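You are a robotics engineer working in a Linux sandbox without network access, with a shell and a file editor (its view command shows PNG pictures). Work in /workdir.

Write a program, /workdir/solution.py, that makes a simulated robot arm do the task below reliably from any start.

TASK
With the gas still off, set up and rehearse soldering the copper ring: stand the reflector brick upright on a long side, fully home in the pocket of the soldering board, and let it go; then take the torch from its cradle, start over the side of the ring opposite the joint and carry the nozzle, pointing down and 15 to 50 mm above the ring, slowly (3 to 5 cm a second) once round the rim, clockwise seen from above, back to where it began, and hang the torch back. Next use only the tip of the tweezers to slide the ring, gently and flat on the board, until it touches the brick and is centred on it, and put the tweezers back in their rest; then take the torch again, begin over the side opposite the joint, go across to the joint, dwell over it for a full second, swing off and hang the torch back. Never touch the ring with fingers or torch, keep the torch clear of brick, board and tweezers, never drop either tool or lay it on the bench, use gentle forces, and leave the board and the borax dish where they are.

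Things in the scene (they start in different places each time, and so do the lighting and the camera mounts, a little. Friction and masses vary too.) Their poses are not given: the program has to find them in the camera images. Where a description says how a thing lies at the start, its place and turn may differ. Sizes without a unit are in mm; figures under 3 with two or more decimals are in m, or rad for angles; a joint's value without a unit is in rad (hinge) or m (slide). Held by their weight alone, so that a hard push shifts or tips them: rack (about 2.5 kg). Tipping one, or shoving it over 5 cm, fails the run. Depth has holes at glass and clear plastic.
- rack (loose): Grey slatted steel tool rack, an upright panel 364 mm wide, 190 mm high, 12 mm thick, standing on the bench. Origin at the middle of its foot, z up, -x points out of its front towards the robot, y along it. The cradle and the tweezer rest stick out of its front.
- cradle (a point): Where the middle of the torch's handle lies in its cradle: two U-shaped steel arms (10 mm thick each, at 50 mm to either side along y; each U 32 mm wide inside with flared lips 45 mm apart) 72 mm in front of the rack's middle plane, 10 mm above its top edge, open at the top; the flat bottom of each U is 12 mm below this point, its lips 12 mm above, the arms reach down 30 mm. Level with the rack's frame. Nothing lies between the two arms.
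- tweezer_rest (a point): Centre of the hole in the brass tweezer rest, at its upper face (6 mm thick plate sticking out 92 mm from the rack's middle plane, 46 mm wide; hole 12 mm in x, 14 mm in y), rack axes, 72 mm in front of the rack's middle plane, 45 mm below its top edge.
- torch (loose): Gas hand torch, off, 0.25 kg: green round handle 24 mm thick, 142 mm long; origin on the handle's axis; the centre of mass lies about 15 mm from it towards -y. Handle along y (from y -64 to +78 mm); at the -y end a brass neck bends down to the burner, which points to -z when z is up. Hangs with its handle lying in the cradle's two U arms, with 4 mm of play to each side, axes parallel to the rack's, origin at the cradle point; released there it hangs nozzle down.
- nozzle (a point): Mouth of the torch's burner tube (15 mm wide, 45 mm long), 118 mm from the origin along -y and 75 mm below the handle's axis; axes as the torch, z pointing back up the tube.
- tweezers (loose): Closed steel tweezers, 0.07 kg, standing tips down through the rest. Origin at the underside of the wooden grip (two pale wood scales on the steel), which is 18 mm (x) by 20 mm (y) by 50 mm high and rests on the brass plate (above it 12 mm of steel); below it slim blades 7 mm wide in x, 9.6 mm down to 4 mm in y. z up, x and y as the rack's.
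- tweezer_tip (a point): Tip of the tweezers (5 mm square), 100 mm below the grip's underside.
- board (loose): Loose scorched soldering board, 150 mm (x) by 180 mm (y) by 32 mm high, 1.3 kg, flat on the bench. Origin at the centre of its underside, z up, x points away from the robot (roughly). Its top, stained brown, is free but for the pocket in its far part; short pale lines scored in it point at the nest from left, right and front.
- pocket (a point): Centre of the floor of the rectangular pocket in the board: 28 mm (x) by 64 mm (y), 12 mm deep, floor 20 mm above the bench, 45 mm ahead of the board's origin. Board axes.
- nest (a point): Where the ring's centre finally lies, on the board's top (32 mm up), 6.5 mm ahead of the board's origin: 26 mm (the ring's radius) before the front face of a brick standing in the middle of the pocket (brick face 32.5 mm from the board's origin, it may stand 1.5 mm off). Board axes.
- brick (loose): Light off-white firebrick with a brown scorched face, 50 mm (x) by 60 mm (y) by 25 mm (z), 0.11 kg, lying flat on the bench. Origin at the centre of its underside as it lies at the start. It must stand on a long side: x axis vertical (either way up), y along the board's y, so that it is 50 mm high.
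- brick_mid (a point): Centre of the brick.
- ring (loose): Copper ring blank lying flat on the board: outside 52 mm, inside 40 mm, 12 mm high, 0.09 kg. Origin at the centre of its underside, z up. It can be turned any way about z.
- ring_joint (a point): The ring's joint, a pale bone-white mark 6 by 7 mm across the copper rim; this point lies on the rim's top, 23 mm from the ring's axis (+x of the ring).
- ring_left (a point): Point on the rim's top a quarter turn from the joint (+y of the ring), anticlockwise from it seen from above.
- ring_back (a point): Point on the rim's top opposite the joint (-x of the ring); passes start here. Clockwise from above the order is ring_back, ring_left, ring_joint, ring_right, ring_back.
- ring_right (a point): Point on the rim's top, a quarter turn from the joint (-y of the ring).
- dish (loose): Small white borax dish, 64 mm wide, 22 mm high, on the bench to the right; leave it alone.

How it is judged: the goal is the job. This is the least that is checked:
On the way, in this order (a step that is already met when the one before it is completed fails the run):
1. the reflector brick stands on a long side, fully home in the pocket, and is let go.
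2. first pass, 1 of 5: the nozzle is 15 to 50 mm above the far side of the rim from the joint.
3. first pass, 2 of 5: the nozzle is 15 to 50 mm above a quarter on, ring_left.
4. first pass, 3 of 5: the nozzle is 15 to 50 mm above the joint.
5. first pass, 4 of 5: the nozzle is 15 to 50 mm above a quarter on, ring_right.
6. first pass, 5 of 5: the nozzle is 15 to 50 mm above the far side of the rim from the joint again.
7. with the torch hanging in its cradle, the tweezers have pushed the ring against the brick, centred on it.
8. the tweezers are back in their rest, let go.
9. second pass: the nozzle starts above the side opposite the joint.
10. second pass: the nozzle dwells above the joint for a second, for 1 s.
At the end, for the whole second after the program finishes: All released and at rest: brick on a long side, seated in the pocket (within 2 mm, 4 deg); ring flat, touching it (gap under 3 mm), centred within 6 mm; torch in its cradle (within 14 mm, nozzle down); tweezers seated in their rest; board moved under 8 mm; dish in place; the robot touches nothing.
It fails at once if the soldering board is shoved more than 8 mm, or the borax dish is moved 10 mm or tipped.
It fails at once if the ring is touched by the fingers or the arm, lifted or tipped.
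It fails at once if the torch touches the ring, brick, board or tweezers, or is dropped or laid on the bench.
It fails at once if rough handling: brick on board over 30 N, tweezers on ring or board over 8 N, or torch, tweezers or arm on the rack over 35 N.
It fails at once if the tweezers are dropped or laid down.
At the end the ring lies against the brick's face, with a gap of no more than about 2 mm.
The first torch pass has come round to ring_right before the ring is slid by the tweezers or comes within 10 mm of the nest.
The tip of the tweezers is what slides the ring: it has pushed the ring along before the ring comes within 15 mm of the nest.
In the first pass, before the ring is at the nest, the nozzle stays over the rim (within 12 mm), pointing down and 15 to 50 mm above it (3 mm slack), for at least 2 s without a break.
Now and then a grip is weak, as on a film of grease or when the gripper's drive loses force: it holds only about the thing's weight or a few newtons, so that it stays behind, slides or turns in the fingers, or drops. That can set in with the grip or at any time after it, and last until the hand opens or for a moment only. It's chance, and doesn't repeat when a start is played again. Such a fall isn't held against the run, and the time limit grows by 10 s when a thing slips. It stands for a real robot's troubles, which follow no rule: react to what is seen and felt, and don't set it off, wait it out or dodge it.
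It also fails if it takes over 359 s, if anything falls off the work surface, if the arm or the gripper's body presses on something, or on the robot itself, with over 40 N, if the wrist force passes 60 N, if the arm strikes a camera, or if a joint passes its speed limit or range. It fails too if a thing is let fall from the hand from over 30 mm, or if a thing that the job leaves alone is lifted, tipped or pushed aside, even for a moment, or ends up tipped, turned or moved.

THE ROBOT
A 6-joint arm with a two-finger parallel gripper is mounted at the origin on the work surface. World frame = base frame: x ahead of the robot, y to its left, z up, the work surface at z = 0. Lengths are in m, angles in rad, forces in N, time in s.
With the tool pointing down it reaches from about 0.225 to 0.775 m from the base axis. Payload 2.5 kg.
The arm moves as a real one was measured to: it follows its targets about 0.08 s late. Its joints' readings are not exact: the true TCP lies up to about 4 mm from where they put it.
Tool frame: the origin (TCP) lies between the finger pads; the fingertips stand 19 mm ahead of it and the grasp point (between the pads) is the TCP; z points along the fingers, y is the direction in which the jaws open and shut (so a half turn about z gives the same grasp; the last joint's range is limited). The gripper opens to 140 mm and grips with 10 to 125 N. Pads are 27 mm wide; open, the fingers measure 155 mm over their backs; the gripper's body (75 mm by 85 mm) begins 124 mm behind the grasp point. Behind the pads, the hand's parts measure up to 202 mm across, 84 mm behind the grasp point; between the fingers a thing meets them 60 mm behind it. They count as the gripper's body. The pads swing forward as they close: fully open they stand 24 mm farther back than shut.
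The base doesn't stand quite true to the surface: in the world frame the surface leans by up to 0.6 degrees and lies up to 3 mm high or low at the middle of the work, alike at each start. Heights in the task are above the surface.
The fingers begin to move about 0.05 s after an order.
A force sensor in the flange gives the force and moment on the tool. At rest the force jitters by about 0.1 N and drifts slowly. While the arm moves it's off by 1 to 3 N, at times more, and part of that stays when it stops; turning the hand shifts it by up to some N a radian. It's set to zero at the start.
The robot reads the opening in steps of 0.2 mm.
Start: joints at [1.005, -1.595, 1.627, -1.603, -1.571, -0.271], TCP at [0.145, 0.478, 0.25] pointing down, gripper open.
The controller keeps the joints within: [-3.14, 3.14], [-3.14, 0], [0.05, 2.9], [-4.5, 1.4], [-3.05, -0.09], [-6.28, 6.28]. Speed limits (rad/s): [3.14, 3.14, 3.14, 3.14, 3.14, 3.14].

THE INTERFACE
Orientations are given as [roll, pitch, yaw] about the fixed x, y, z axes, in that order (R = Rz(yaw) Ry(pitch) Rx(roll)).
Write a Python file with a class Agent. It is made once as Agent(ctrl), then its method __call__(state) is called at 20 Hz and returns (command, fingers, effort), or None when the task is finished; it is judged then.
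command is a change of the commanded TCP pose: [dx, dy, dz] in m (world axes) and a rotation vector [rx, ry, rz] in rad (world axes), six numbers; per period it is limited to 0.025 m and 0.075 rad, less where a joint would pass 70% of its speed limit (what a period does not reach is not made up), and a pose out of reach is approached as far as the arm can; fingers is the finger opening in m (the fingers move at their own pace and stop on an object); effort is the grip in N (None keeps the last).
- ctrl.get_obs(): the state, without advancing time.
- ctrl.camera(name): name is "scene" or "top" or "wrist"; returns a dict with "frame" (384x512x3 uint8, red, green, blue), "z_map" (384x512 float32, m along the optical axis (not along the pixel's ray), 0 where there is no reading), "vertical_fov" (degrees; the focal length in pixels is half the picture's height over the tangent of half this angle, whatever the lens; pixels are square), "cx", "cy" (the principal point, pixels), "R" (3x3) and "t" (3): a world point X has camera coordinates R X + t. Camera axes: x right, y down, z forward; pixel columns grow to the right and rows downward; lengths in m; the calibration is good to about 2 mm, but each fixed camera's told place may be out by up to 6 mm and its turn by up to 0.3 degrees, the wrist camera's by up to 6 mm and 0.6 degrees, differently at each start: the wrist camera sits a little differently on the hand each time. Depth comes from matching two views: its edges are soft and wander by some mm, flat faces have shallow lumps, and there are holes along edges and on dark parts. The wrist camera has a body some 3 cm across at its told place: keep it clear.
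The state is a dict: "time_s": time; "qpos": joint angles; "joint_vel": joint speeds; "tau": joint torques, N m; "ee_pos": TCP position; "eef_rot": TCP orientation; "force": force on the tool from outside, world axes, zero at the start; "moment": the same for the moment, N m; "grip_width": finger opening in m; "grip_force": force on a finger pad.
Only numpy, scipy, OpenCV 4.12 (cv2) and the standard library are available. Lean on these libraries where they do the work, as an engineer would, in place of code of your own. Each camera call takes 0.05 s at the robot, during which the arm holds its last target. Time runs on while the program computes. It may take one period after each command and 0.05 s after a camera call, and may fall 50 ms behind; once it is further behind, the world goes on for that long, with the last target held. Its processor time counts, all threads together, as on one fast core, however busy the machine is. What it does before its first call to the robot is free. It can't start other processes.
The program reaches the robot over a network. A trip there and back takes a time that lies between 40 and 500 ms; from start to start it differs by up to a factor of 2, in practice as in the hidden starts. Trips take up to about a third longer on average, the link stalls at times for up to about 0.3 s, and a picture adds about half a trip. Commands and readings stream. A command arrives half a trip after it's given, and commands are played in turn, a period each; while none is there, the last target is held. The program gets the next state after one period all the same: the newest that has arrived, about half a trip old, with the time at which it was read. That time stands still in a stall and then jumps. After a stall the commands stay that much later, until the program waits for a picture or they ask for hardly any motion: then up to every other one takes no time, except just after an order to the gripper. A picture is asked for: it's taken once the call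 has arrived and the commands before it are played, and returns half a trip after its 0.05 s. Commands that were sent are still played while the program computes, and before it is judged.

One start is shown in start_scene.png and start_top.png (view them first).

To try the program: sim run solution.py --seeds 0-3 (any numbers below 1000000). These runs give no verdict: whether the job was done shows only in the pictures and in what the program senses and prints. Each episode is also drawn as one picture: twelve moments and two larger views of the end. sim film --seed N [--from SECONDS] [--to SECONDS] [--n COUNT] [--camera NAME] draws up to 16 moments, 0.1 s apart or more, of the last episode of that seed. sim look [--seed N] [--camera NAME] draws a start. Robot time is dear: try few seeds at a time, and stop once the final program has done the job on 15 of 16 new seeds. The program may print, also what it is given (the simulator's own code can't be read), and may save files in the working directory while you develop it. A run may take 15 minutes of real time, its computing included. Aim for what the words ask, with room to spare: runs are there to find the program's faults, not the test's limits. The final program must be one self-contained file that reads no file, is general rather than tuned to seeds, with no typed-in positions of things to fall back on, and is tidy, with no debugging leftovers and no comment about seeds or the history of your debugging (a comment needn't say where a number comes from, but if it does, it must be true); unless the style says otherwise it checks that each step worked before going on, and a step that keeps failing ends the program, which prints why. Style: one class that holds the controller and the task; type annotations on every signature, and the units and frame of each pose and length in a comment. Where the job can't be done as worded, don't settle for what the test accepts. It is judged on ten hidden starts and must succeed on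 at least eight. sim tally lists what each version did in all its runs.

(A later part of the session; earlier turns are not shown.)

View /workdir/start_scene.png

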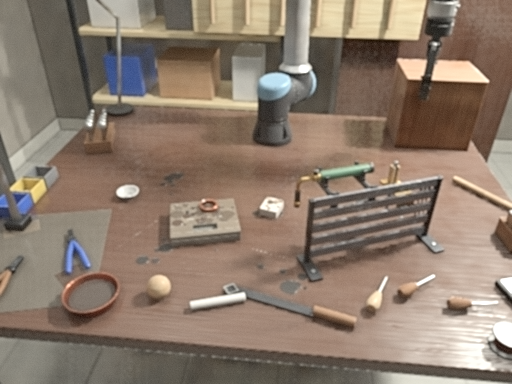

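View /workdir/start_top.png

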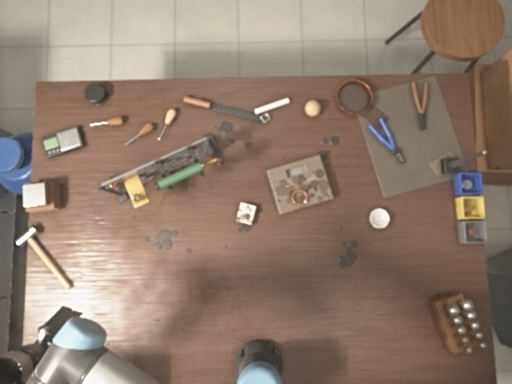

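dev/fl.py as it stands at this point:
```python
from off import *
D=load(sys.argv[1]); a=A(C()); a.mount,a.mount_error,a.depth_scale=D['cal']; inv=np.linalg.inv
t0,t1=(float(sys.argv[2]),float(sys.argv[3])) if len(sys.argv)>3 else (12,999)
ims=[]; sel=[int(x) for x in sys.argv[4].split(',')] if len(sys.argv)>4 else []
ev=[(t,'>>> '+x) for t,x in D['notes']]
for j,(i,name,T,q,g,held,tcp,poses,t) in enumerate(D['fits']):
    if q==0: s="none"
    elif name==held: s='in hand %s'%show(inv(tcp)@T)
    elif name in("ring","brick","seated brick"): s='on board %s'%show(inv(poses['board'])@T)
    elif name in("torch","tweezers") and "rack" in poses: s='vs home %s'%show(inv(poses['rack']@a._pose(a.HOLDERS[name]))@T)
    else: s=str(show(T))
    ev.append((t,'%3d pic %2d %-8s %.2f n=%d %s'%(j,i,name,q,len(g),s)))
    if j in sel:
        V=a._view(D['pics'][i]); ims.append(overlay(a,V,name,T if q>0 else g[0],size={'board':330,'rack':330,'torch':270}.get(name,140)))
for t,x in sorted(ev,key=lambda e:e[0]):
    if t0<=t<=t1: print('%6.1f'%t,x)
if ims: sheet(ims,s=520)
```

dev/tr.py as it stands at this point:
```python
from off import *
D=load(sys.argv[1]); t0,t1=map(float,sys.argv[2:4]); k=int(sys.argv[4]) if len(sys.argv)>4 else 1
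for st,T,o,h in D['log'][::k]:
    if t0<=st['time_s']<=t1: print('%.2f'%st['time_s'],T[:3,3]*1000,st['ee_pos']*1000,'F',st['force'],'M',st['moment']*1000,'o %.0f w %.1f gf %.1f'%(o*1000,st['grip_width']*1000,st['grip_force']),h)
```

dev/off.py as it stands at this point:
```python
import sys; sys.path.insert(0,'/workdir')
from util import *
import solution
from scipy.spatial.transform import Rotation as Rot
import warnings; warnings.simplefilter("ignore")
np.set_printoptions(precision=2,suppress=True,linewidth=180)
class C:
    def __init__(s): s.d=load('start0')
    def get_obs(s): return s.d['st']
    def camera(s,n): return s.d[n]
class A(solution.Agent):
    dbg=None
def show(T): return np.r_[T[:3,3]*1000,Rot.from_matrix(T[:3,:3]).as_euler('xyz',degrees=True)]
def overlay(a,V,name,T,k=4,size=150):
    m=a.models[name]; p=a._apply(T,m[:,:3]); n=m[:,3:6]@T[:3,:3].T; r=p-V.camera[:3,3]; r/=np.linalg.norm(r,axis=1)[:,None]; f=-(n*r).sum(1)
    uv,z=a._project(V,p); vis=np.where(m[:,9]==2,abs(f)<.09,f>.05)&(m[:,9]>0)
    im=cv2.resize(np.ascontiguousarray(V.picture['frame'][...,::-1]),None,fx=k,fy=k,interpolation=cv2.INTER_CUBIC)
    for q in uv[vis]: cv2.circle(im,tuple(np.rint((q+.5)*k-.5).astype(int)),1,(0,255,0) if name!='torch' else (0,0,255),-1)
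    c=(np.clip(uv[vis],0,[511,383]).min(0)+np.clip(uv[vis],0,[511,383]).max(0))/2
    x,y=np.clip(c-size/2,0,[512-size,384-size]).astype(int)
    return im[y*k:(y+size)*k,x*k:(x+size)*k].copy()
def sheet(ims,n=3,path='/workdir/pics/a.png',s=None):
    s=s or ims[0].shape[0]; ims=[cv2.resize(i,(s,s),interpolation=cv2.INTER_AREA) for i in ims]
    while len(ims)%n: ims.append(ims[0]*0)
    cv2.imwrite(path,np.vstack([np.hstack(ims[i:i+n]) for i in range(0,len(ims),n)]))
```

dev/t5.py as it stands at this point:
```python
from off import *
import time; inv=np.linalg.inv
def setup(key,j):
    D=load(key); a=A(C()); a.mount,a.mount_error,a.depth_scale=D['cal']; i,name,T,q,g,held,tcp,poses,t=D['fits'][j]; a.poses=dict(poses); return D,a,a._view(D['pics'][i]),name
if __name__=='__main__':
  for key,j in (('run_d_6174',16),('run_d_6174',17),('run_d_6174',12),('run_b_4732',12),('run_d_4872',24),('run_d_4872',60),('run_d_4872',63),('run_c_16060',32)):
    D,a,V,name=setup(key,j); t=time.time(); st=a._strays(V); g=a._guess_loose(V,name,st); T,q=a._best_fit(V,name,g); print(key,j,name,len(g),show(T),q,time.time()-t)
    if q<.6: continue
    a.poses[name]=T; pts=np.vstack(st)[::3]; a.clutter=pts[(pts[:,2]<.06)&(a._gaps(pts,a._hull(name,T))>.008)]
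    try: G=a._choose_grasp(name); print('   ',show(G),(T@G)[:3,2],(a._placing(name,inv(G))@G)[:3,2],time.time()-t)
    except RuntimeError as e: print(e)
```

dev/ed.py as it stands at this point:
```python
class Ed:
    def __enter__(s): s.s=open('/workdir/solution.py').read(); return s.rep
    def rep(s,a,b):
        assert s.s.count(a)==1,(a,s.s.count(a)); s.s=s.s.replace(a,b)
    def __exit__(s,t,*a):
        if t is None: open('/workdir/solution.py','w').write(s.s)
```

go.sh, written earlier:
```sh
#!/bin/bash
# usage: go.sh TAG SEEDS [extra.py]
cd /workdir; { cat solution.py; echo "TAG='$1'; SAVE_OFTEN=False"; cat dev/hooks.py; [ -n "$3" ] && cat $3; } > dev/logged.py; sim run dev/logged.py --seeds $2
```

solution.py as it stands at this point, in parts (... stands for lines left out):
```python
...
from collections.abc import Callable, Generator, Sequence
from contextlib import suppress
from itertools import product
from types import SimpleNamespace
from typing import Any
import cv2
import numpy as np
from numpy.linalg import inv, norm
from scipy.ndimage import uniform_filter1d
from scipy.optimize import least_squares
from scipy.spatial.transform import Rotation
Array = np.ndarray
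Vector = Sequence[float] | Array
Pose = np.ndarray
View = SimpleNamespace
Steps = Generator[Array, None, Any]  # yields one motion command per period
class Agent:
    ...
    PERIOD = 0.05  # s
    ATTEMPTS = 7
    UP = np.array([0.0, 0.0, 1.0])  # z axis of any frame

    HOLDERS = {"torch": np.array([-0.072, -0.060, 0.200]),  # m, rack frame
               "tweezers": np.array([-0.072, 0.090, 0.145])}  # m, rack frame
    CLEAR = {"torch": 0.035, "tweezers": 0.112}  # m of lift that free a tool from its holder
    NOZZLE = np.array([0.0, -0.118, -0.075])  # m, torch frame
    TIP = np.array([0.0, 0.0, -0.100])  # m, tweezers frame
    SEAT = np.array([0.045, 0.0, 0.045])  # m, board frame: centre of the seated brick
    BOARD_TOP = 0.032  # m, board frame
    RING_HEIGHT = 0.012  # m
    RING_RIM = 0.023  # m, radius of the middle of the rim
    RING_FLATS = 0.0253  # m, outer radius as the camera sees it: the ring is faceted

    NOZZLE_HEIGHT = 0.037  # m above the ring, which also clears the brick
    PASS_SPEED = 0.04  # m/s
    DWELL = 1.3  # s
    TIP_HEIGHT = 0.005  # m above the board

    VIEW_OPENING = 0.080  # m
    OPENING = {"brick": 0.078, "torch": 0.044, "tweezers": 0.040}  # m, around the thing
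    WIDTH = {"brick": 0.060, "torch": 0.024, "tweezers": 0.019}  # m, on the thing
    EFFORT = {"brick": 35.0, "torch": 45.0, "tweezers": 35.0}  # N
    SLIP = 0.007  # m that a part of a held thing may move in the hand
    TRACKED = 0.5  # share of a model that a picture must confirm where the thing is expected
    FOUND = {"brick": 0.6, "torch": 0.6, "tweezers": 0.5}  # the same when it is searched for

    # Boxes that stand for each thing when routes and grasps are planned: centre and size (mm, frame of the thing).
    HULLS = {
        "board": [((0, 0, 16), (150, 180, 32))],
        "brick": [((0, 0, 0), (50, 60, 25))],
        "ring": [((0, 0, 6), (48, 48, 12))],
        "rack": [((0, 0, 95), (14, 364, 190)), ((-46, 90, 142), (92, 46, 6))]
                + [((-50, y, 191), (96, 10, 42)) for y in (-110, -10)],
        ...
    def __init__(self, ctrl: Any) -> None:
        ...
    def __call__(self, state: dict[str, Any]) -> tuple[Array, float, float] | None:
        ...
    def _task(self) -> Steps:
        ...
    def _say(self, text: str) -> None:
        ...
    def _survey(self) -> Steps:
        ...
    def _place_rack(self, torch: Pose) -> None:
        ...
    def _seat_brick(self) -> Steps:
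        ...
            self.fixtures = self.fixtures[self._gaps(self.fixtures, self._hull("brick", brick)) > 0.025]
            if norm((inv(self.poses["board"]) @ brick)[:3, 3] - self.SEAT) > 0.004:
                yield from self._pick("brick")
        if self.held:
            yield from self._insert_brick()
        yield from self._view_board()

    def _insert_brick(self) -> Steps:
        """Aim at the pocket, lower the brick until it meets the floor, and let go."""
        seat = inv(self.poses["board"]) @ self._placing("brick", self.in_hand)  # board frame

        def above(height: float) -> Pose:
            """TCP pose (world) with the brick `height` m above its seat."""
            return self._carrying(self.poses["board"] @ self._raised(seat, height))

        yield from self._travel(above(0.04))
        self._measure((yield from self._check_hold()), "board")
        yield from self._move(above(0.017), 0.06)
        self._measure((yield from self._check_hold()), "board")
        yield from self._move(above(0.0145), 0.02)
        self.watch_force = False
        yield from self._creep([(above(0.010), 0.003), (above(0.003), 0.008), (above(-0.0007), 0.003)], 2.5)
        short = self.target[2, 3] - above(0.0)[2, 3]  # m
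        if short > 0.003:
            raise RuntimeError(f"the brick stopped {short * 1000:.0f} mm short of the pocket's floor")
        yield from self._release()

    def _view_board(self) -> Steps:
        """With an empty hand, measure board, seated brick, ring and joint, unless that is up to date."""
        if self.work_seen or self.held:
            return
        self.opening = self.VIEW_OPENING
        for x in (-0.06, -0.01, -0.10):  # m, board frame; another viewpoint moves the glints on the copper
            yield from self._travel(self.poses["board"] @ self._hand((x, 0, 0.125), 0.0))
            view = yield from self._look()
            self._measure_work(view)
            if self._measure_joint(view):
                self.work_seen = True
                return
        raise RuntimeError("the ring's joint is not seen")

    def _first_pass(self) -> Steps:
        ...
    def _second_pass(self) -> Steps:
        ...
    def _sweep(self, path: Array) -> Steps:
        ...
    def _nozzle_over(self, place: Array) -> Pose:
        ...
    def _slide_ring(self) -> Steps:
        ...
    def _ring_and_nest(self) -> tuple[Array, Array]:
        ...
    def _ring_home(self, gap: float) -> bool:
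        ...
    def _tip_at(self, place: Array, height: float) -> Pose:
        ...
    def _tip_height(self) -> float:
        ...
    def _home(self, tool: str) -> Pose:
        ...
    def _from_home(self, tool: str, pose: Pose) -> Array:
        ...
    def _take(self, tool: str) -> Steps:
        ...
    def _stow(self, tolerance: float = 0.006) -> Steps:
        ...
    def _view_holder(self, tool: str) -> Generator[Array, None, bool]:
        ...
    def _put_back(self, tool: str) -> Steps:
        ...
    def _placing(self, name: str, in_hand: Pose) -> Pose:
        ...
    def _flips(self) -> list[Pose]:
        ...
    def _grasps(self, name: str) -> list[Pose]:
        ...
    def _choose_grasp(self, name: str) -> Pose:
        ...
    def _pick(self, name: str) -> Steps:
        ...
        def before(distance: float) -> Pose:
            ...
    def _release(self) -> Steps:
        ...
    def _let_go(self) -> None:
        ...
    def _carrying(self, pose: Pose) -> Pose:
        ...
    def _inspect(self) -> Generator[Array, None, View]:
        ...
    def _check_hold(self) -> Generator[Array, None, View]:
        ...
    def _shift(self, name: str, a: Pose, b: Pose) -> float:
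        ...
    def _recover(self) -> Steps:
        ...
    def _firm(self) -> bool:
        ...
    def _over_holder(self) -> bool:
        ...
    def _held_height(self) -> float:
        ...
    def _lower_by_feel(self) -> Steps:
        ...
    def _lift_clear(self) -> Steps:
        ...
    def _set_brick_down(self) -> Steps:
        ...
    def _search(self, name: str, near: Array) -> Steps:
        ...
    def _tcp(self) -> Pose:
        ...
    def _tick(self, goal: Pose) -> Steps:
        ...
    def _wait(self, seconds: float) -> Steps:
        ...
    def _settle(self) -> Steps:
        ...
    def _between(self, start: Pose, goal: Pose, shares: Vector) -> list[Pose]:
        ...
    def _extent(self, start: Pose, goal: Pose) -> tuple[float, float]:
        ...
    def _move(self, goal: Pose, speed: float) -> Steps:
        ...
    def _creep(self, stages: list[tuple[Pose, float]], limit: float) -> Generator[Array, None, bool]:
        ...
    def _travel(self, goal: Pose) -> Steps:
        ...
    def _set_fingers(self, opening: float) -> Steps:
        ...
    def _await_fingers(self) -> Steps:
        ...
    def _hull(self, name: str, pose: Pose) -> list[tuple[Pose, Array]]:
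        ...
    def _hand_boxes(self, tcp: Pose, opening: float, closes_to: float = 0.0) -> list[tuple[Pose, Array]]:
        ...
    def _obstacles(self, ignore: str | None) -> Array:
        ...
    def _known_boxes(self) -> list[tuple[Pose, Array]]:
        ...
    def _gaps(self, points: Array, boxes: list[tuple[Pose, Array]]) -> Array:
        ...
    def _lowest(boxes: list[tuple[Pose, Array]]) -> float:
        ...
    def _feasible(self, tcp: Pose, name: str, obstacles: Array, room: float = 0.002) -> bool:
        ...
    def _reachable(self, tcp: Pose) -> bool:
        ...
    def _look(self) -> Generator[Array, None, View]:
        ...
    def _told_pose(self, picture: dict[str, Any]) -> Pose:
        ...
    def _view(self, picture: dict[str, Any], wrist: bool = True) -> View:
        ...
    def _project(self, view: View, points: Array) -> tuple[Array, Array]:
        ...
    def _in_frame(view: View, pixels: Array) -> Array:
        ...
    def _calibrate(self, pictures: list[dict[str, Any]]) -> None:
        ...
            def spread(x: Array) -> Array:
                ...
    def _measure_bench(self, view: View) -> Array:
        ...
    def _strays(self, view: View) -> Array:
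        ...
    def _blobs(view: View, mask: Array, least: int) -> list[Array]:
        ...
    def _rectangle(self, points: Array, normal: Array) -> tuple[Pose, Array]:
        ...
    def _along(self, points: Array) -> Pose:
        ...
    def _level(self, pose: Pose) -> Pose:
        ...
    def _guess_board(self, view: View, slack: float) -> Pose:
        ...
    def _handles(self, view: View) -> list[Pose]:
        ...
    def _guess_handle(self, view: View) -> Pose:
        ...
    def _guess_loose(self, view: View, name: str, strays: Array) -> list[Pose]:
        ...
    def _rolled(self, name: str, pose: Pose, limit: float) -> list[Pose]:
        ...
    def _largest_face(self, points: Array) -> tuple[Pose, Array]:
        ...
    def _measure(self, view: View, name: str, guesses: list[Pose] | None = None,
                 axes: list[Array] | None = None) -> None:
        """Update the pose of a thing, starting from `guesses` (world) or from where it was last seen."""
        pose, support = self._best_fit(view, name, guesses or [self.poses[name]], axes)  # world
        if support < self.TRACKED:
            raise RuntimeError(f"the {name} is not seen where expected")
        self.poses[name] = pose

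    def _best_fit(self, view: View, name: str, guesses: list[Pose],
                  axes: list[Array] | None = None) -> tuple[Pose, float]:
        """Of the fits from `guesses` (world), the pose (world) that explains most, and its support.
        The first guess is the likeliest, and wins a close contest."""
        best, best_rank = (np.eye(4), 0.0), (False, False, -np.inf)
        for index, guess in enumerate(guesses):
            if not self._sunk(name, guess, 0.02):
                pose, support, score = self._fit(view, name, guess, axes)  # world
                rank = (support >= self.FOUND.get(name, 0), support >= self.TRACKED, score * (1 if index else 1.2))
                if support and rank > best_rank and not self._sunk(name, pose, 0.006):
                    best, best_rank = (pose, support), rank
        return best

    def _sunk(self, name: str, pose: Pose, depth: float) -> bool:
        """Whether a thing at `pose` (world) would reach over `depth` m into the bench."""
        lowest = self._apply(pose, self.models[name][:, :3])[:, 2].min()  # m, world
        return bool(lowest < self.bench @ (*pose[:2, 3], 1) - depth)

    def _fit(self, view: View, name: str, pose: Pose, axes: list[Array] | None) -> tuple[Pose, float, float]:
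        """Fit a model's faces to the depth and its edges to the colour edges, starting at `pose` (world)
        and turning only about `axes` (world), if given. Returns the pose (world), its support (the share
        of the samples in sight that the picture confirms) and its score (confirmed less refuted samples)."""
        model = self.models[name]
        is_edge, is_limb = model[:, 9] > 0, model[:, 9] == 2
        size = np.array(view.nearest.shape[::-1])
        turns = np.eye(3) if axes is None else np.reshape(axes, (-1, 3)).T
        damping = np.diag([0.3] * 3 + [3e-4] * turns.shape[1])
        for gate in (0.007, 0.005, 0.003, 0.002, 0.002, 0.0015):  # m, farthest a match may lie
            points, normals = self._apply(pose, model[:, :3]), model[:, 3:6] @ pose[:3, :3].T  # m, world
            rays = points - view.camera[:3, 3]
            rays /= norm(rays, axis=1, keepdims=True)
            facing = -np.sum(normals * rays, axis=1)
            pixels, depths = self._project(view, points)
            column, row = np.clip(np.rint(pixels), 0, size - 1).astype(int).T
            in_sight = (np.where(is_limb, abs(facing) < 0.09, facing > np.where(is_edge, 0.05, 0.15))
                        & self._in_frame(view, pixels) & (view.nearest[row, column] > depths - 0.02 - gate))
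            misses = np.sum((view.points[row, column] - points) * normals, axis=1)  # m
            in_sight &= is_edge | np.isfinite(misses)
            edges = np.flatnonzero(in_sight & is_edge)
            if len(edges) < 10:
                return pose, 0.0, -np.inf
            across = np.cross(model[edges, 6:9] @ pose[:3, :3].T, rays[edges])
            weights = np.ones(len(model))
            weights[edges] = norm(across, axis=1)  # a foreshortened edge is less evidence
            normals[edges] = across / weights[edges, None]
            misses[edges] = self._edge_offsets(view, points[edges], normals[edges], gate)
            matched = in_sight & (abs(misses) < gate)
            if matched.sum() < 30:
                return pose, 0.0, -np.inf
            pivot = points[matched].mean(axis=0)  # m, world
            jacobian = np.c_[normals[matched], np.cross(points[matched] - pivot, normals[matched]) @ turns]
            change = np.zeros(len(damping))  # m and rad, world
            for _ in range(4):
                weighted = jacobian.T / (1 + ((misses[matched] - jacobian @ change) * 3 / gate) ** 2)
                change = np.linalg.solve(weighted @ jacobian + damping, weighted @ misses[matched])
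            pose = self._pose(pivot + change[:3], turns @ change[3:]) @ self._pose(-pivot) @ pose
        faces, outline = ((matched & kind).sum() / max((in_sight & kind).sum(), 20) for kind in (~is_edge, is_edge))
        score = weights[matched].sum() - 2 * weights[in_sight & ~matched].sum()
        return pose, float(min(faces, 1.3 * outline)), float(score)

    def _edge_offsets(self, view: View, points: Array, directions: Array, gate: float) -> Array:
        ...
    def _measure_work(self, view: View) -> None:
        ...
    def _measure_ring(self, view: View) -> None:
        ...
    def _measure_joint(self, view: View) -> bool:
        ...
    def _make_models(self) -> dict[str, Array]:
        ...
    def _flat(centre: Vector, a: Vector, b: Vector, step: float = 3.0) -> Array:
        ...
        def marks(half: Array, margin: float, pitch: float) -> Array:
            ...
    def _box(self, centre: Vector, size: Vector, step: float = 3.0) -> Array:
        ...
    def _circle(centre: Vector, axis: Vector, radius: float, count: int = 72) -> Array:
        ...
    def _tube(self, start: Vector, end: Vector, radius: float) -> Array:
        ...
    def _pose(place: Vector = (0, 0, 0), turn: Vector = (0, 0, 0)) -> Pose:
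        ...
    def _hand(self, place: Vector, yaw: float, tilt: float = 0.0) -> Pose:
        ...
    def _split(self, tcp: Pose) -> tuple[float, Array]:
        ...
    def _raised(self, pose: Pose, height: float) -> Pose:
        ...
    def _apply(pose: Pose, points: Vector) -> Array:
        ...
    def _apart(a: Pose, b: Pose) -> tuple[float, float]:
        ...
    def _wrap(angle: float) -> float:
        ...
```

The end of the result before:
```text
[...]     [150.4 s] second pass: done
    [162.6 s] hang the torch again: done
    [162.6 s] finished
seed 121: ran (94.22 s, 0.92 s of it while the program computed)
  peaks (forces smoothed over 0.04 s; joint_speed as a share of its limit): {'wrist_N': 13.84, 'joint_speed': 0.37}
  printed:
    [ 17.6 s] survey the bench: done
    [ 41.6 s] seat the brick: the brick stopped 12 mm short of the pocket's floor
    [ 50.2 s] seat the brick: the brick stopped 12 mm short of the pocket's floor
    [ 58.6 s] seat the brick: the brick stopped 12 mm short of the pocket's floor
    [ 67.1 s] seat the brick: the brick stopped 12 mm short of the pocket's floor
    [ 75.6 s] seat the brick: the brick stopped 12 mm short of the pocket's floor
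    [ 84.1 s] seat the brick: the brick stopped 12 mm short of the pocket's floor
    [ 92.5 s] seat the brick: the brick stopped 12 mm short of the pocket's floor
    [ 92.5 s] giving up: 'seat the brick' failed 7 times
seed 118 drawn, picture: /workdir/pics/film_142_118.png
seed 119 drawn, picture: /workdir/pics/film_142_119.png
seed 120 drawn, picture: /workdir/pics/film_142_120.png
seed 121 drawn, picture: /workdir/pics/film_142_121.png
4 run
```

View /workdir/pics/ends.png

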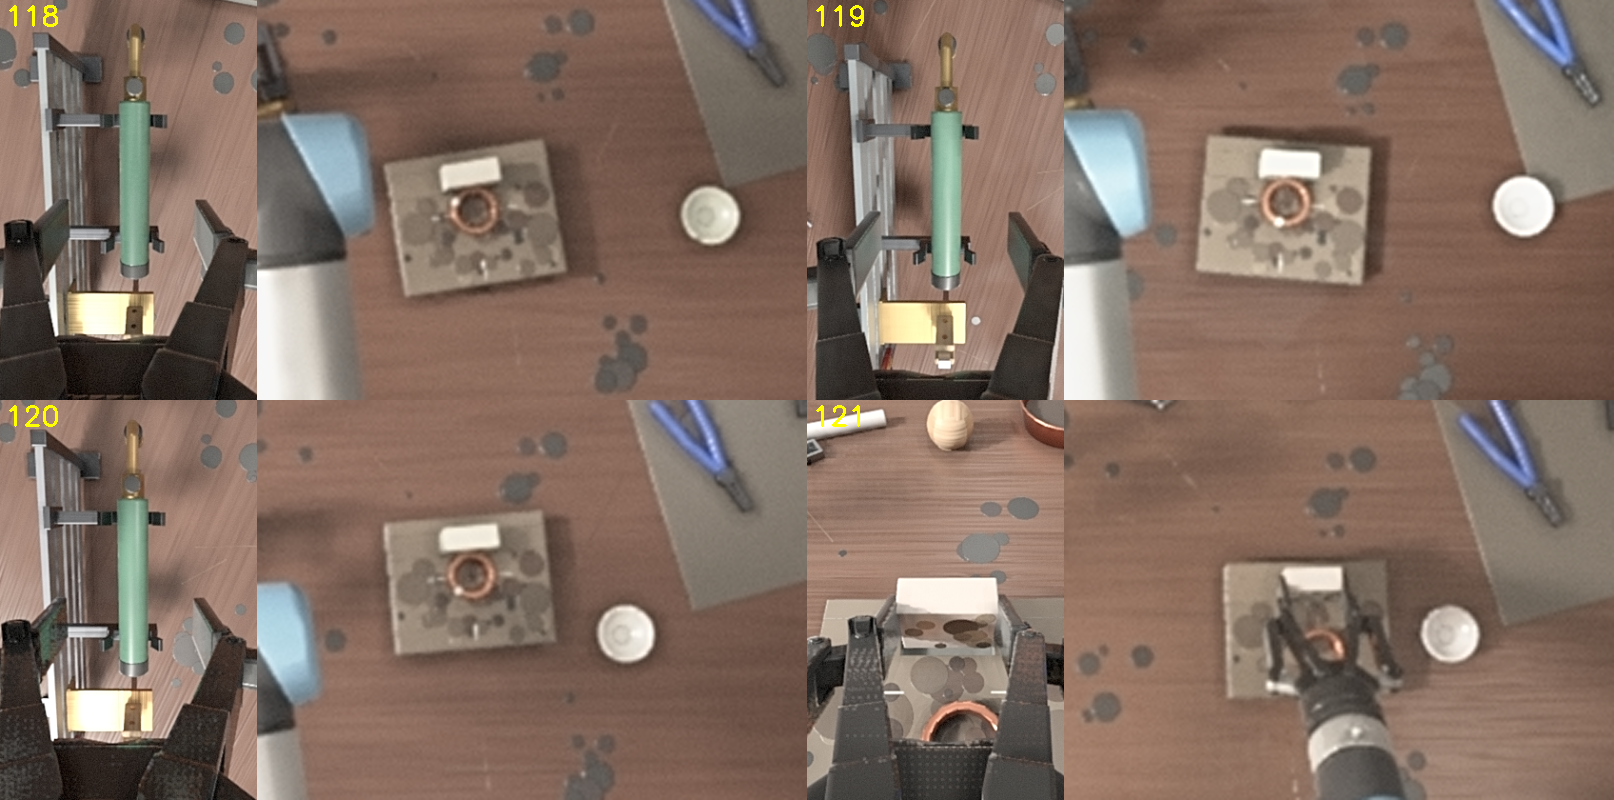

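```bash
cd /workdir/dev && cat > stop.py <<'E'

_Logged=Agent
class Agent(_Logged):
    def _say(s,t):
        super()._say(t)
        if s.state['time_s']>30: s.steps=iter(())
E
cd ..; dev/go.sh k 121 dev/stop.py; cd dev; K=$(basename $(ls ../data/run_k_*.pkl) .pkl); python fl.py $K 0 125;  python tr.py $K 38.5 42 3; python - <<'E'
from off import *
import glob,os
for f in sorted(glob.glob('../data/run_[e-k]*.pkl')):
    D=pickle.load(open(f,'rb')); print(os.path.basename(f),show(D['cal'][1]),round(D['cal'][2],4))
E
```

```text
seed 121: ran (43.45 s, 0.72 s of it while the program computed)
  peaks (forces smoothed over 0.04 s; joint_speed as a share of its limit): {'wrist_N': 10.39, 'joint_speed': 0.37}
  printed:
    key 4607
    [ 17.4 s] survey the bench: done
    [ 41.7 s] seat the brick: the brick stopped 12 mm short of the pocket's floor
seed 121 drawn, picture: /workdir/pics/film_143_121.png
1 run
  17.4 >>> survey the bench: done
  17.4   0 pic  2 board    0.90 n=1 [ 515.89 -196.41    2.21   -0.01    0.89    0.27]
  17.4   1 pic  3 board    0.96 n=1 [ 516.24 -195.99    2.5    -0.1     0.91    0.26]
  17.4   2 pic  4 board    0.95 n=1 [ 516.99 -202.95    2.5    -0.05    0.96    0.57]
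  17.4   3 pic  5 board    0.95 n=1 [ 510.11 -203.53    2.48   -0.09    0.8     0.46]
  17.4   4 pic  2 board    0.89 n=1 [ 513.03 -200.13    3.47   -0.01    0.75    0.32]
  17.4   5 pic  3 board    0.95 n=1 [ 513.31 -199.75    3.46   -0.01    0.85    0.3 ]
  17.4   6 pic  4 board    0.95 n=1 [ 513.24 -200.      3.46   -0.13    0.86    0.52]
  17.4   7 pic  5 board    0.95 n=1 [ 513.12 -199.78    3.48   -0.12    0.87    0.43]
  17.4   8 pic  5 board    0.95 n=1 [ 513.11 -199.8     1.94   -0.11    0.87    0.14]
  17.4   9 pic  5 ring     0.94 n=1 on board [-28.04  -9.93  31.34  -0.     0.     0.  ]
  17.4  10 pic  1 torch    0.79 n=3 vs home [ 3.26 -0.48  7.83  0.2   0.6  -0.1 ]
  17.4  11 pic  1 rack     0.80 n=3 [647.36 274.84   1.64   0.3    0.28  20.4 ]
  21.3  12 pic  6 brick    0.83 n=3 on board [-33.19 227.71  12.54  -0.06   0.03 -82.31]
  25.9  13 pic  7 brick    0.90 n=1 on board [-33.9  230.85  13.16   0.01   0.5  -82.1 ]
  36.6  14 pic  8 brick    0.96 n=2 in hand [  0.42  -0.16  20.52 180.    48.43  -0.  ]
  36.6  15 pic  8 board    0.87 n=1 [ 514.04 -198.61    0.72    0.28    1.13   -0.01]
  38.5  16 pic  9 brick    0.95 n=2 in hand [  0.41  -0.06  20.55 180.    48.44  -0.  ]
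  38.5  17 pic  9 board    0.81 n=1 [ 517.96 -198.45    0.54    0.11    0.75    0.22]
  41.7 >>> seat the brick: the brick stopped 12 mm short of the pocket's floor
38.58 [ 547.95 -198.91   76.21] [ 546.56 -199.12   77.04] F [-0.55  0.82 -1.64] M [   8.12 1462.26  -31.99] o 0 w 58.0 gf 43.2 brick
38.74 [ 549.8  -198.57   74.86] [ 546.56 -199.12   77.03] F [-0.75  0.91 -1.75] M [  10.21 1463.17  -32.73] o 0 w 58.0 gf 43.2 brick
38.88 [ 549.99 -198.54   74.73] [ 546.56 -199.12   77.04] F [-0.85  1.08 -1.89] M [  11.03 1467.54  -37.08] o 0 w 58.0 gf 43.2 brick
39.04 [ 549.99 -198.54   74.73] [ 547.12 -199.04   76.7 ] F [-0.82  1.27 -1.8 ] M [  26.39 1460.38  -35.89] o 0 w 58.0 gf 43.2 brick
39.18 [ 549.99 -198.54   74.73] [ 548.87 -198.71   75.39] F [-0.69  0.63 -2.24] M [  32.4  1467.92  -24.55] o 0 w 58.0 gf 43.2 brick
39.30 [ 549.99 -198.54   74.73] [ 549.78 -198.5    74.62] F [-0.36  0.31 -2.68] M [  34.11 1448.11  -15.81] o 0 w 58.0 gf 43.2 brick
39.47 [ 549.99 -198.54   74.73] [ 549.92 -198.5    74.58] F [-0.49  0.55 -2.33] M [  17.56 1456.27  -14.41] o 0 w 58.0 gf 43.2 brick
39.62 [ 549.99 -198.54   74.43] [ 549.92 -198.51   74.6 ] F [-0.54  0.56 -2.38] M [  30.33 1454.15  -16.56] o 0 w 58.0 gf 43.2 brick
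39.78 [ 549.98 -198.54   73.98] [ 549.92 -198.5    74.6 ] F [-0.47  0.6  -2.42] M [  26.64 1451.31  -17.87] o 0 w 58.0 gf 43.2 brick
39.94 [ 549.98 -198.54   73.53] [ 549.92 -198.51   74.6 ] F [-0.52  0.53 -2.8 ] M [  23.33 1457.85  -26.87] o 0 w 58.0 gf 43.2 brick
40.09 [ 549.97 -198.54   73.08] [ 549.92 -198.52   74.5 ] F [-0.62  0.86 -2.35] M [  36.34 1451.9   -19.75] o 0 w 58.0 gf 43.2 brick
40.23 [ 549.96 -198.54   72.63] [ 549.91 -198.51   74.09] F [-0.54  0.98 -2.52] M [  21.88 1464.    -22.72] o 0 w 58.0 gf 43.2 brick
40.39 [ 549.96 -198.54   72.18] [ 549.91 -198.51   73.61] F [-0.8   0.98 -1.7 ] M [  22.45 1471.72  -32.18] o 0 w 58.0 gf 43.2 brick
40.54 [ 549.95 -198.54   71.73] [ 549.9  -198.51   73.15] F [-1.09  0.95 -2.13] M [  29.88 1467.99  -32.84] o 0 w 58.0 gf 43.2 brick
40.68 [ 549.95 -198.53   71.28] [ 549.89 -198.51   72.73] F [-0.55  0.88 -2.4 ] M [  15.51 1455.03  -40.68] o 0 w 58.0 gf 43.2 brick
40.83 [ 549.94 -198.53   70.83] [ 549.89 -198.5    72.28] F [-1.26  0.63 -1.7 ] M [  19.72 1469.87  -39.45] o 0 w 58.0 gf 43.2 brick
40.99 [ 549.93 -198.53   70.95] [ 550.03 -198.56   72.09] F [-1.78  0.93  1.33] M [123.17 987.29  36.84] o 0 w 58.0 gf 43.3 brick
41.12 [ 549.92 -198.52   72.17] [ 550.17 -198.61   72.  ] F [-2.88  1.19  3.9 ] M [207.72 565.21  80.46] o 0 w 58.0 gf 43.5 brick
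41.29 [ 549.92 -198.52   72.17] [ 550.37 -198.69   71.87] F [-3.24  1.45  7.36] M [336.83 -10.35 133.59] o 0 w 58.0 gf 43.8 brick
41.43 [ 549.92 -198.52   72.17] [ 550.54 -198.75   71.77] F [-3.06  1.69  9.53] M [ 415.13 -450.83  192.88] o 0 w 58.0 gf 44.0 brick
41.59 [ 549.92 -198.52   72.17] [ 550.05 -198.59   72.12] F [-0.65  0.89 -1.22] M [  21.1  1260.9   -41.71] o 0 w 58.0 gf 43.2 brick
41.73 [ 549.92 -198.52   72.17] [ 549.91 -198.54   72.17] F [-0.17  0.55 -1.55] M [ -22.58 1266.72  -59.75] o 0 w 58.0 gf 43.2 brick
run_e_16060.pkl [ 2.45  4.62  0.05 -0.14  0.28  0.23] 0.9951
run_e_19534.pkl [ 4.1  -0.77 -1.82  0.16  0.18 -0.11] 0.9992
run_e_4872.pkl [-0.37  0.4   1.75 -0.41  0.35  0.1 ] 1.0042
run_e_6174.pkl [ 3.24 -0.94  0.87 -0.54  0.26  0.28] 1.0039
run_f_150.pkl [-4.61 -1.18 -2.83 -0.09  0.09 -0.12] 1.0005
run_f_19534.pkl [ 4.09 -0.68 -2.01  0.2   0.19 -0.11] 1.0004
run_f_4732.pkl [-1.48  0.51 -4.96 -0.11  0.31  0.38] 0.9981
run_f_6174.pkl [ 3.2  -0.97  0.95 -0.55  0.28  0.31] 1.0038
run_g_19534.pkl [ 4.14 -0.67 -1.75  0.21  0.14 -0.09] 0.9985
run_g_6174.pkl [ 3.09 -0.93  1.05 -0.52  0.31  0.29] 1.0033
run_h_7791.pkl [ 2.55 -2.19 -1.42  0.07  0.33 -0.05] 0.9984
run_i_13264.pkl [2.44 1.67 0.46 0.19 0.06 0.09] 1.0002
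run_j_24720.pkl [-5.39 -0.71 -0.41  0.46  0.02 -0.02] 0.9999
run_j_9722.pkl [ 1.27  0.33 -3.87 -0.2  -0.11  0.22] 1.0
run_k_4607.pkl [-3.86 -3.18  1.4  -0.06  0.02  0.28] 0.9968
```

```bash
cd /workdir/dev && python - <<'E'
from t5 import *
import glob,os
D,a,V,_=setup('run_k_4607',17); D,a,V0,_=setup('run_k_4607',15)
ims=[overlay(a,V0,'board',D['fits'][15][2],size=330),overlay(a,V,'board',D['fits'][17][2],size=330),overlay(a,V,'board',D['fits'][15][2],size=330)]
sheet(ims,n=3,s=660)
for f in sorted(glob.glob('../data/run_[b-k]*.pkl')):
    D=pickle.load(open(f,'rb')); prev=None; out=[]
    for (i,name,T,q,g,held,tcp,poses,t) in D['fits']:
        if name=='board' and held=='brick': out.append((show(inv(g[0])@T)[:3].round(1).tolist(),round(q,2)))
    print(os.path.basename(f),out)
E
```

View /workdir/pics/a.png

```text
run_b_150.pkl [([0.8, 1.6, -1.0], 0.85), ([0.4, -0.1, -0.3], 0.9)]
run_b_19534.pkl [([0.8, 1.7, -1.1], 0.86), ([0.3, 0.1, -0.1], 0.91)]
run_b_4732.pkl [([0.9, 1.2, -0.8], 0.92), ([0.3, 0.1, -0.2], 0.91)]
run_b_4872.pkl [([1.3, 1.3, -1.4], 0.89), ([0.3, 0.2, -0.1], 0.89)]
run_c_16060.pkl [([0.7, 1.0, -1.1], 0.93), ([-0.1, 0.2, 0.3], 0.92)]
run_c_6174.pkl [([1.1, 1.2, -1.0], 0.91), ([-0.1, 0.1, -0.1], 0.88)]
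run_d_19534.pkl [([1.0, 1.6, -1.3], 0.92), ([0.3, 0.1, 0.1], 0.92)]
run_d_4872.pkl [([1.3, 1.6, -1.3], 0.9), ([0.4, 0.2, -0.2], 0.96)]
run_d_6174.pkl [([0.7, 1.2, -1.2], 0.92)]
run_e_16060.pkl [([0.7, 1.1, -1.2], 0.86), ([-0.2, 0.1, 0.4], 0.93)]
run_e_19534.pkl [([1.1, 1.7, -1.5], 0.88), ([0.2, 0.2, 0.3], 0.94)]
run_e_4872.pkl [([1.5, 1.5, -1.6], 0.88), ([0.4, 0.3, 0.1], 0.92), ([-0.7, -0.2, 0.1], 0.9), ([0.4, 0.1, -0.0], 0.9)]
run_e_6174.pkl [([1.0, 1.2, -1.1], 0.85), ([-0.3, 0.2, 0.1], 0.87), ([0.2, 0.0, -0.0], 0.96)]
run_f_150.pkl [([0.7, 1.5, -1.0], 0.86), ([0.5, 0.1, -0.1], 0.89)]
run_f_19534.pkl [([1.0, 1.6, -1.3], 0.83), ([0.3, 0.1, 0.1], 0.94)]
run_f_4732.pkl [([0.7, 1.2, -0.8], 0.93), ([0.2, 0.0, 0.0], 0.9)]
run_f_6174.pkl [([1.2, 1.3, -1.2], 0.9), ([-0.4, 0.2, 0.2], 0.9)]
run_g_19534.pkl [([1.1, 1.7, -1.4], 0.86), ([0.2, 0.0, 0.2], 0.95)]
run_g_6174.pkl [([1.1, 1.2, -1.1], 0.85), ([-0.1, 0.0, 0.0], 0.91)]
run_h_7791.pkl [([0.4, 1.2, -0.6], 0.87), ([0.2, 0.3, -0.0], 0.87)]
run_i_13264.pkl [([0.6, 1.2, -1.0], 0.91), ([0.1, 0.1, -0.1], 0.93)]
run_j_24720.pkl []
run_j_9722.pkl [([1.3, 1.6, -1.0], 0.91), ([0.8, -0.3, 0.0], 0.9)]
run_k_4607.pkl [([1.0, 1.2, -1.2], 0.87), ([3.9, 0.2, -0.1], 0.81)]
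```

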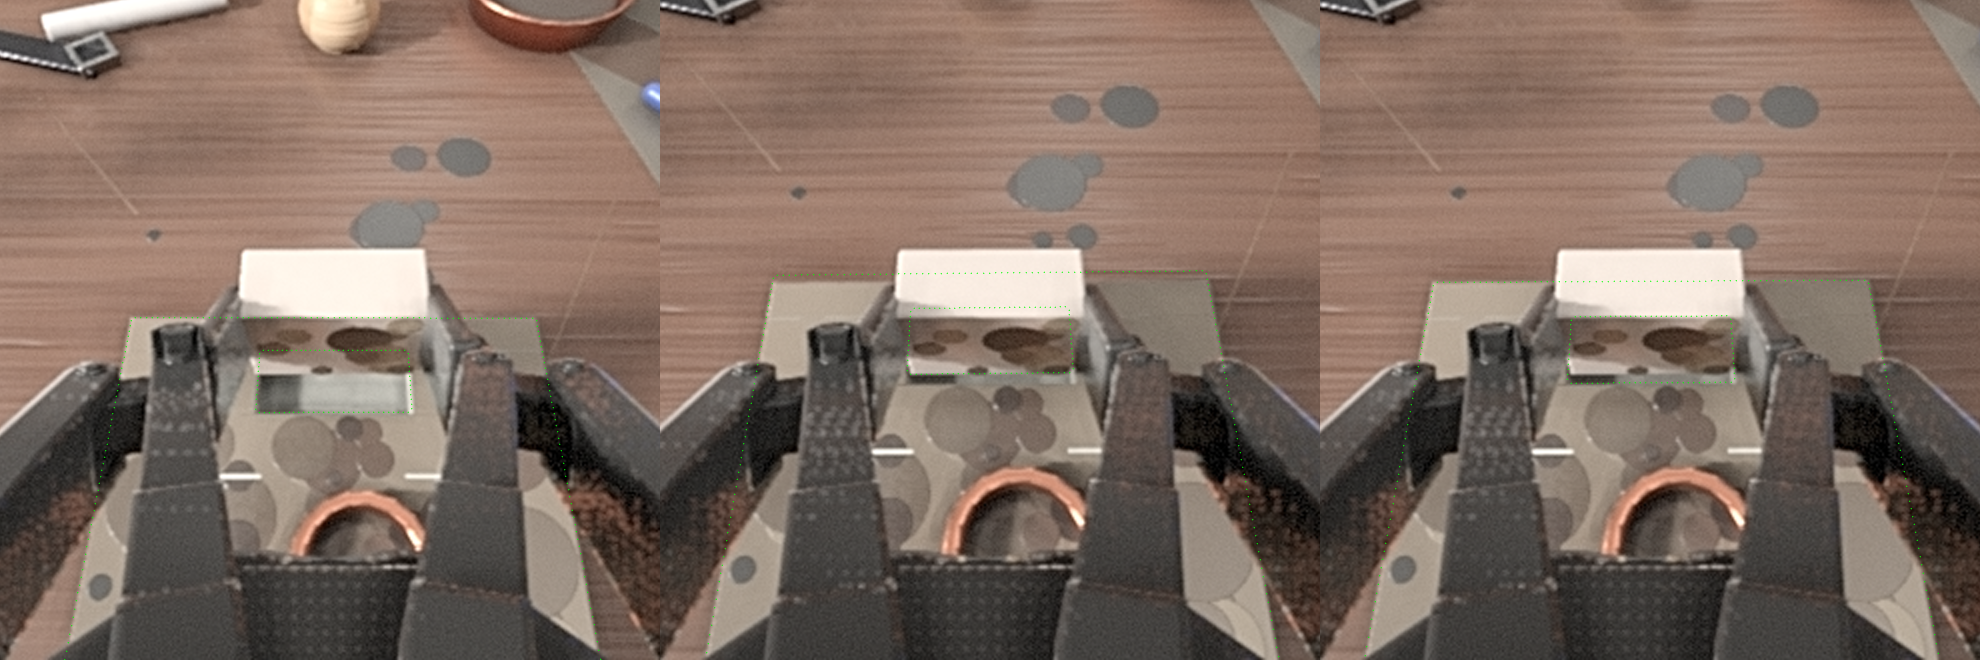

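```bash
cd /workdir/dev && cp ../solution.py sol_prev.py && python - <<'E'
from ed import Ed
with Ed() as rep:
    s=open('/workdir/solution.py').read()
    def block(a,b,new): rep(s[s.index(a):s.index(b)],new)
    block('    def _insert_brick','    def _view_board','''    def _insert_brick(self) -> Steps:
        """Aim at the pocket, lower the brick until it meets the floor, and let go.
        If it meets the rim instead, try a little to each side."""
        seat = inv(self.poses["board"]) @ self._placing("brick", self.in_hand)  # board frame

        def above(height: float, shift: Vector = (0, 0)) -> Pose:
            """TCP pose (world) with the brick `height` m above its seat and `shift` (m, board frame) beside it."""
            return self._carrying(self.poses["board"] @ self._pose((*shift, height)) @ seat)

        yield from self._travel(above(0.04))
        self._measure((yield from self._check_hold()), "board")
        for shift in self.POCKET_AIMS:
            yield from self._move(above(0.017, shift), 0.06)
            self._measure((yield from self._check_hold()), "board")
            yield from self._move(above(0.0145, shift), 0.02)
            self.watch_force = False
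            stages = [(0.010, 0.003), (0.003, 0.008), (-0.0007, 0.003)]  # m above the seat, m/s
            yield from self._creep([(above(height, shift), speed) for height, speed in stages], 2.5)
            short = self.target[2, 3] - above(0.0)[2, 3]  # m
            if short < 0.003:
                yield from self._release()
                return
            self._say(f"the brick stopped {short * 1000:.0f} mm short of the pocket's floor")
            yield from self._move(above(0.017, shift), 0.03)
        raise RuntimeError("the brick does not go into the pocket")

''')
    rep('''    BOARD_TOP = 0.032''','''    POCKET_AIMS = [(0.0005, 0), (-0.0015, 0), (0.0025, 0), (0.0005, -0.0025), (0.0005, 0.0025),
                   (-0.0035, 0), (0.0045, 0)]  # m, board frame, from the seat
    BOARD_TOP = 0.032''')
    rep('''    # Boxes that stand''','''    GATES = (0.007, 0.005, 0.003, 0.002, 0.002, 0.0015)  # m, farthest a match may lie in each round of a fit

    # Boxes that stand''')
    rep('''is searched for

    GATES''','''is searched for
    GATES''')
    block('    def _best_fit','    def _sunk','''    def _best_fit(self, view: View, name: str, guesses: list[Pose],
                  axes: list[Array] | None = None) -> tuple[Pose, float]:
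        """Of the fits from `guesses` (world), the pose (world) that explains most, and its support.
        The first guess is the likeliest: it wins a close contest, and is also tried with narrow
        gates only, so that a stronger edge nearby cannot draw it away."""
        trials = [(guess, gates, 1.2) for guess in guesses[:1] for gates in (self.GATES, self.GATES[3:])]
        trials += [(guess, self.GATES, 1.0) for guess in guesses[1:]]
        best, best_rank = (np.eye(4), 0.0), (False, False, -np.inf)
        for guess, gates, favour in trials:
            if not self._sunk(name, guess, 0.02):
                pose, support, score = self._fit(view, name, guess, axes, gates)  # world
                rank = (support >= self.FOUND.get(name, 0), support >= self.TRACKED, score * favour)
                if support and rank > best_rank and not self._sunk(name, pose, 0.006):
                    best, best_rank = (pose, support), rank
        return best

''')
    rep('''    def _fit(self, view: View, name: str, pose: Pose, axes: list[Array] | None) -> tuple[Pose, float, float]:
        """Fit a model's faces to the depth and its edges to the colour edges, starting at `pose` (world)
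        and turning only about `axes` (world), if given. Returns the pose (world), its support (the share
        of the samples in sight that the picture confirms) and its score (confirmed less refuted samples)."""''',
'''    def _fit(self, view: View, name: str, pose: Pose, axes: list[Array] | None,
             gates: Vector) -> tuple[Pose, float, float]:
        """Fit a model's faces to the depth and its edges to the colour edges, in a round for each of
        `gates` (m), starting at `pose` (world) and turning only about `axes` (world), if given.
        Returns the pose (world), its support (the share of the samples in sight that the picture
        confirms) and its score (confirmed less refuted samples)."""''')
    rep('''        for gate in (0.007, 0.005, 0.003, 0.002, 0.002, 0.0015):  # m, farthest a match may lie
''','''        for gate in gates:
''')
E
cat > t19.py <<'E'
from t5 import *
import glob,os,collections,importlib.util as u
sp=u.spec_from_file_location('old','sol_prev.py'); old=u.module_from_spec(sp); sp.loader.exec_module(old)
S=collections.defaultdict(list)
for f in sorted(glob.glob('../data/run_[c-k]*.pkl')):
    key=os.path.basename(f)[:-4]; D=load(key); a=A(C()); b=old.Agent(C()); a.mount,a.mount_error,a.depth_scale=D['cal']
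    for j,(i,name,T,q,g,held,tcp,poses,t) in enumerate(D['fits']):
        if len(g)>3 or j<9 or q<.6: continue
        V=a._view(D['pics'][i]); ax=[tcp[:3,1]] if name==held else [] if name=='ring' else [g[0][:3,2]] if name=='seated brick' else [a.UP] if name=='rack' and j>11 else None
        T1,q1=b._best_fit(V,name,g,ax); T2,q2=a._best_fit(V,name,g,ax); m=a.models[name][::7,:3]; d=np.linalg.norm(a._apply(T1,m)-a._apply(T2,m),axis=1).max()*1000
        S[name].append(d)
        if d>.8: print(key,j,name,held,'%.2f -> %.2f moved %.1f'%(q1,q2,d),show(inv(T1)@T2),'prior off',show(inv(T1)@g[0])[:3])
for k,v in S.items(): print(k,len(v),np.percentile(v,[50,90,99,100]))
E
python t19.py
```

```text
run_d_6174 20 brick None 0.77 -> 0.79 moved 1.1 [-0.04  0.04 -0.29 -0.61  1.    0.42] prior off [-0.05 -0.28  0.06]
run_e_6174 10 torch None 0.73 -> 0.75 moved 3.8 [ 0.13  0.19  0.13  0.16 -2.68  0.03] prior off [0.43 3.21 0.91]
run_e_6174 12 brick None 0.80 -> 0.80 moved 1.1 [-0.88  0.09 -0.03 -0.17 -0.05  0.31] prior off [-0.65  0.63 -0.09]
run_f_4732 42 tweezers tweezers 0.91 -> 0.90 moved 1.0 [-0.02 -0.01  1.01 -0.14  0.   -0.  ] prior off [ 0.36 -0.09  3.8 ]
run_f_6174 12 brick None 0.83 -> 0.83 moved 1.0 [-0.77 -0.02 -0.05  0.12 -0.29  0.33] prior off [-1.18 -0.72 -0.08]
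run_g_6174 10 torch None 0.75 -> 0.78 moved 4.1 [ 0.16  0.07  0.04  0.16 -2.94  0.  ] prior off [0.49 3.09 0.99]
run_k_4607 17 board brick 0.81 -> 0.89 moved 4.7 [-3.99  0.1  -0.21  0.03 -0.18 -0.36] prior off [-3.92 -0.14  0.13]
ring 71 [0.   0.04 0.14 0.17]
torch 109 [0.   0.25 3.51 4.08]
rack 134 [0.   0.27 0.52 0.57]
brick 95 [0.   0.3  1.09 1.13]
board 91 [0.   0.13 0.87 4.71]
seated brick 51 [0.   0.07 0.13 0.14]
tweezers 62 [0.01 0.24 0.64 1.05]
```

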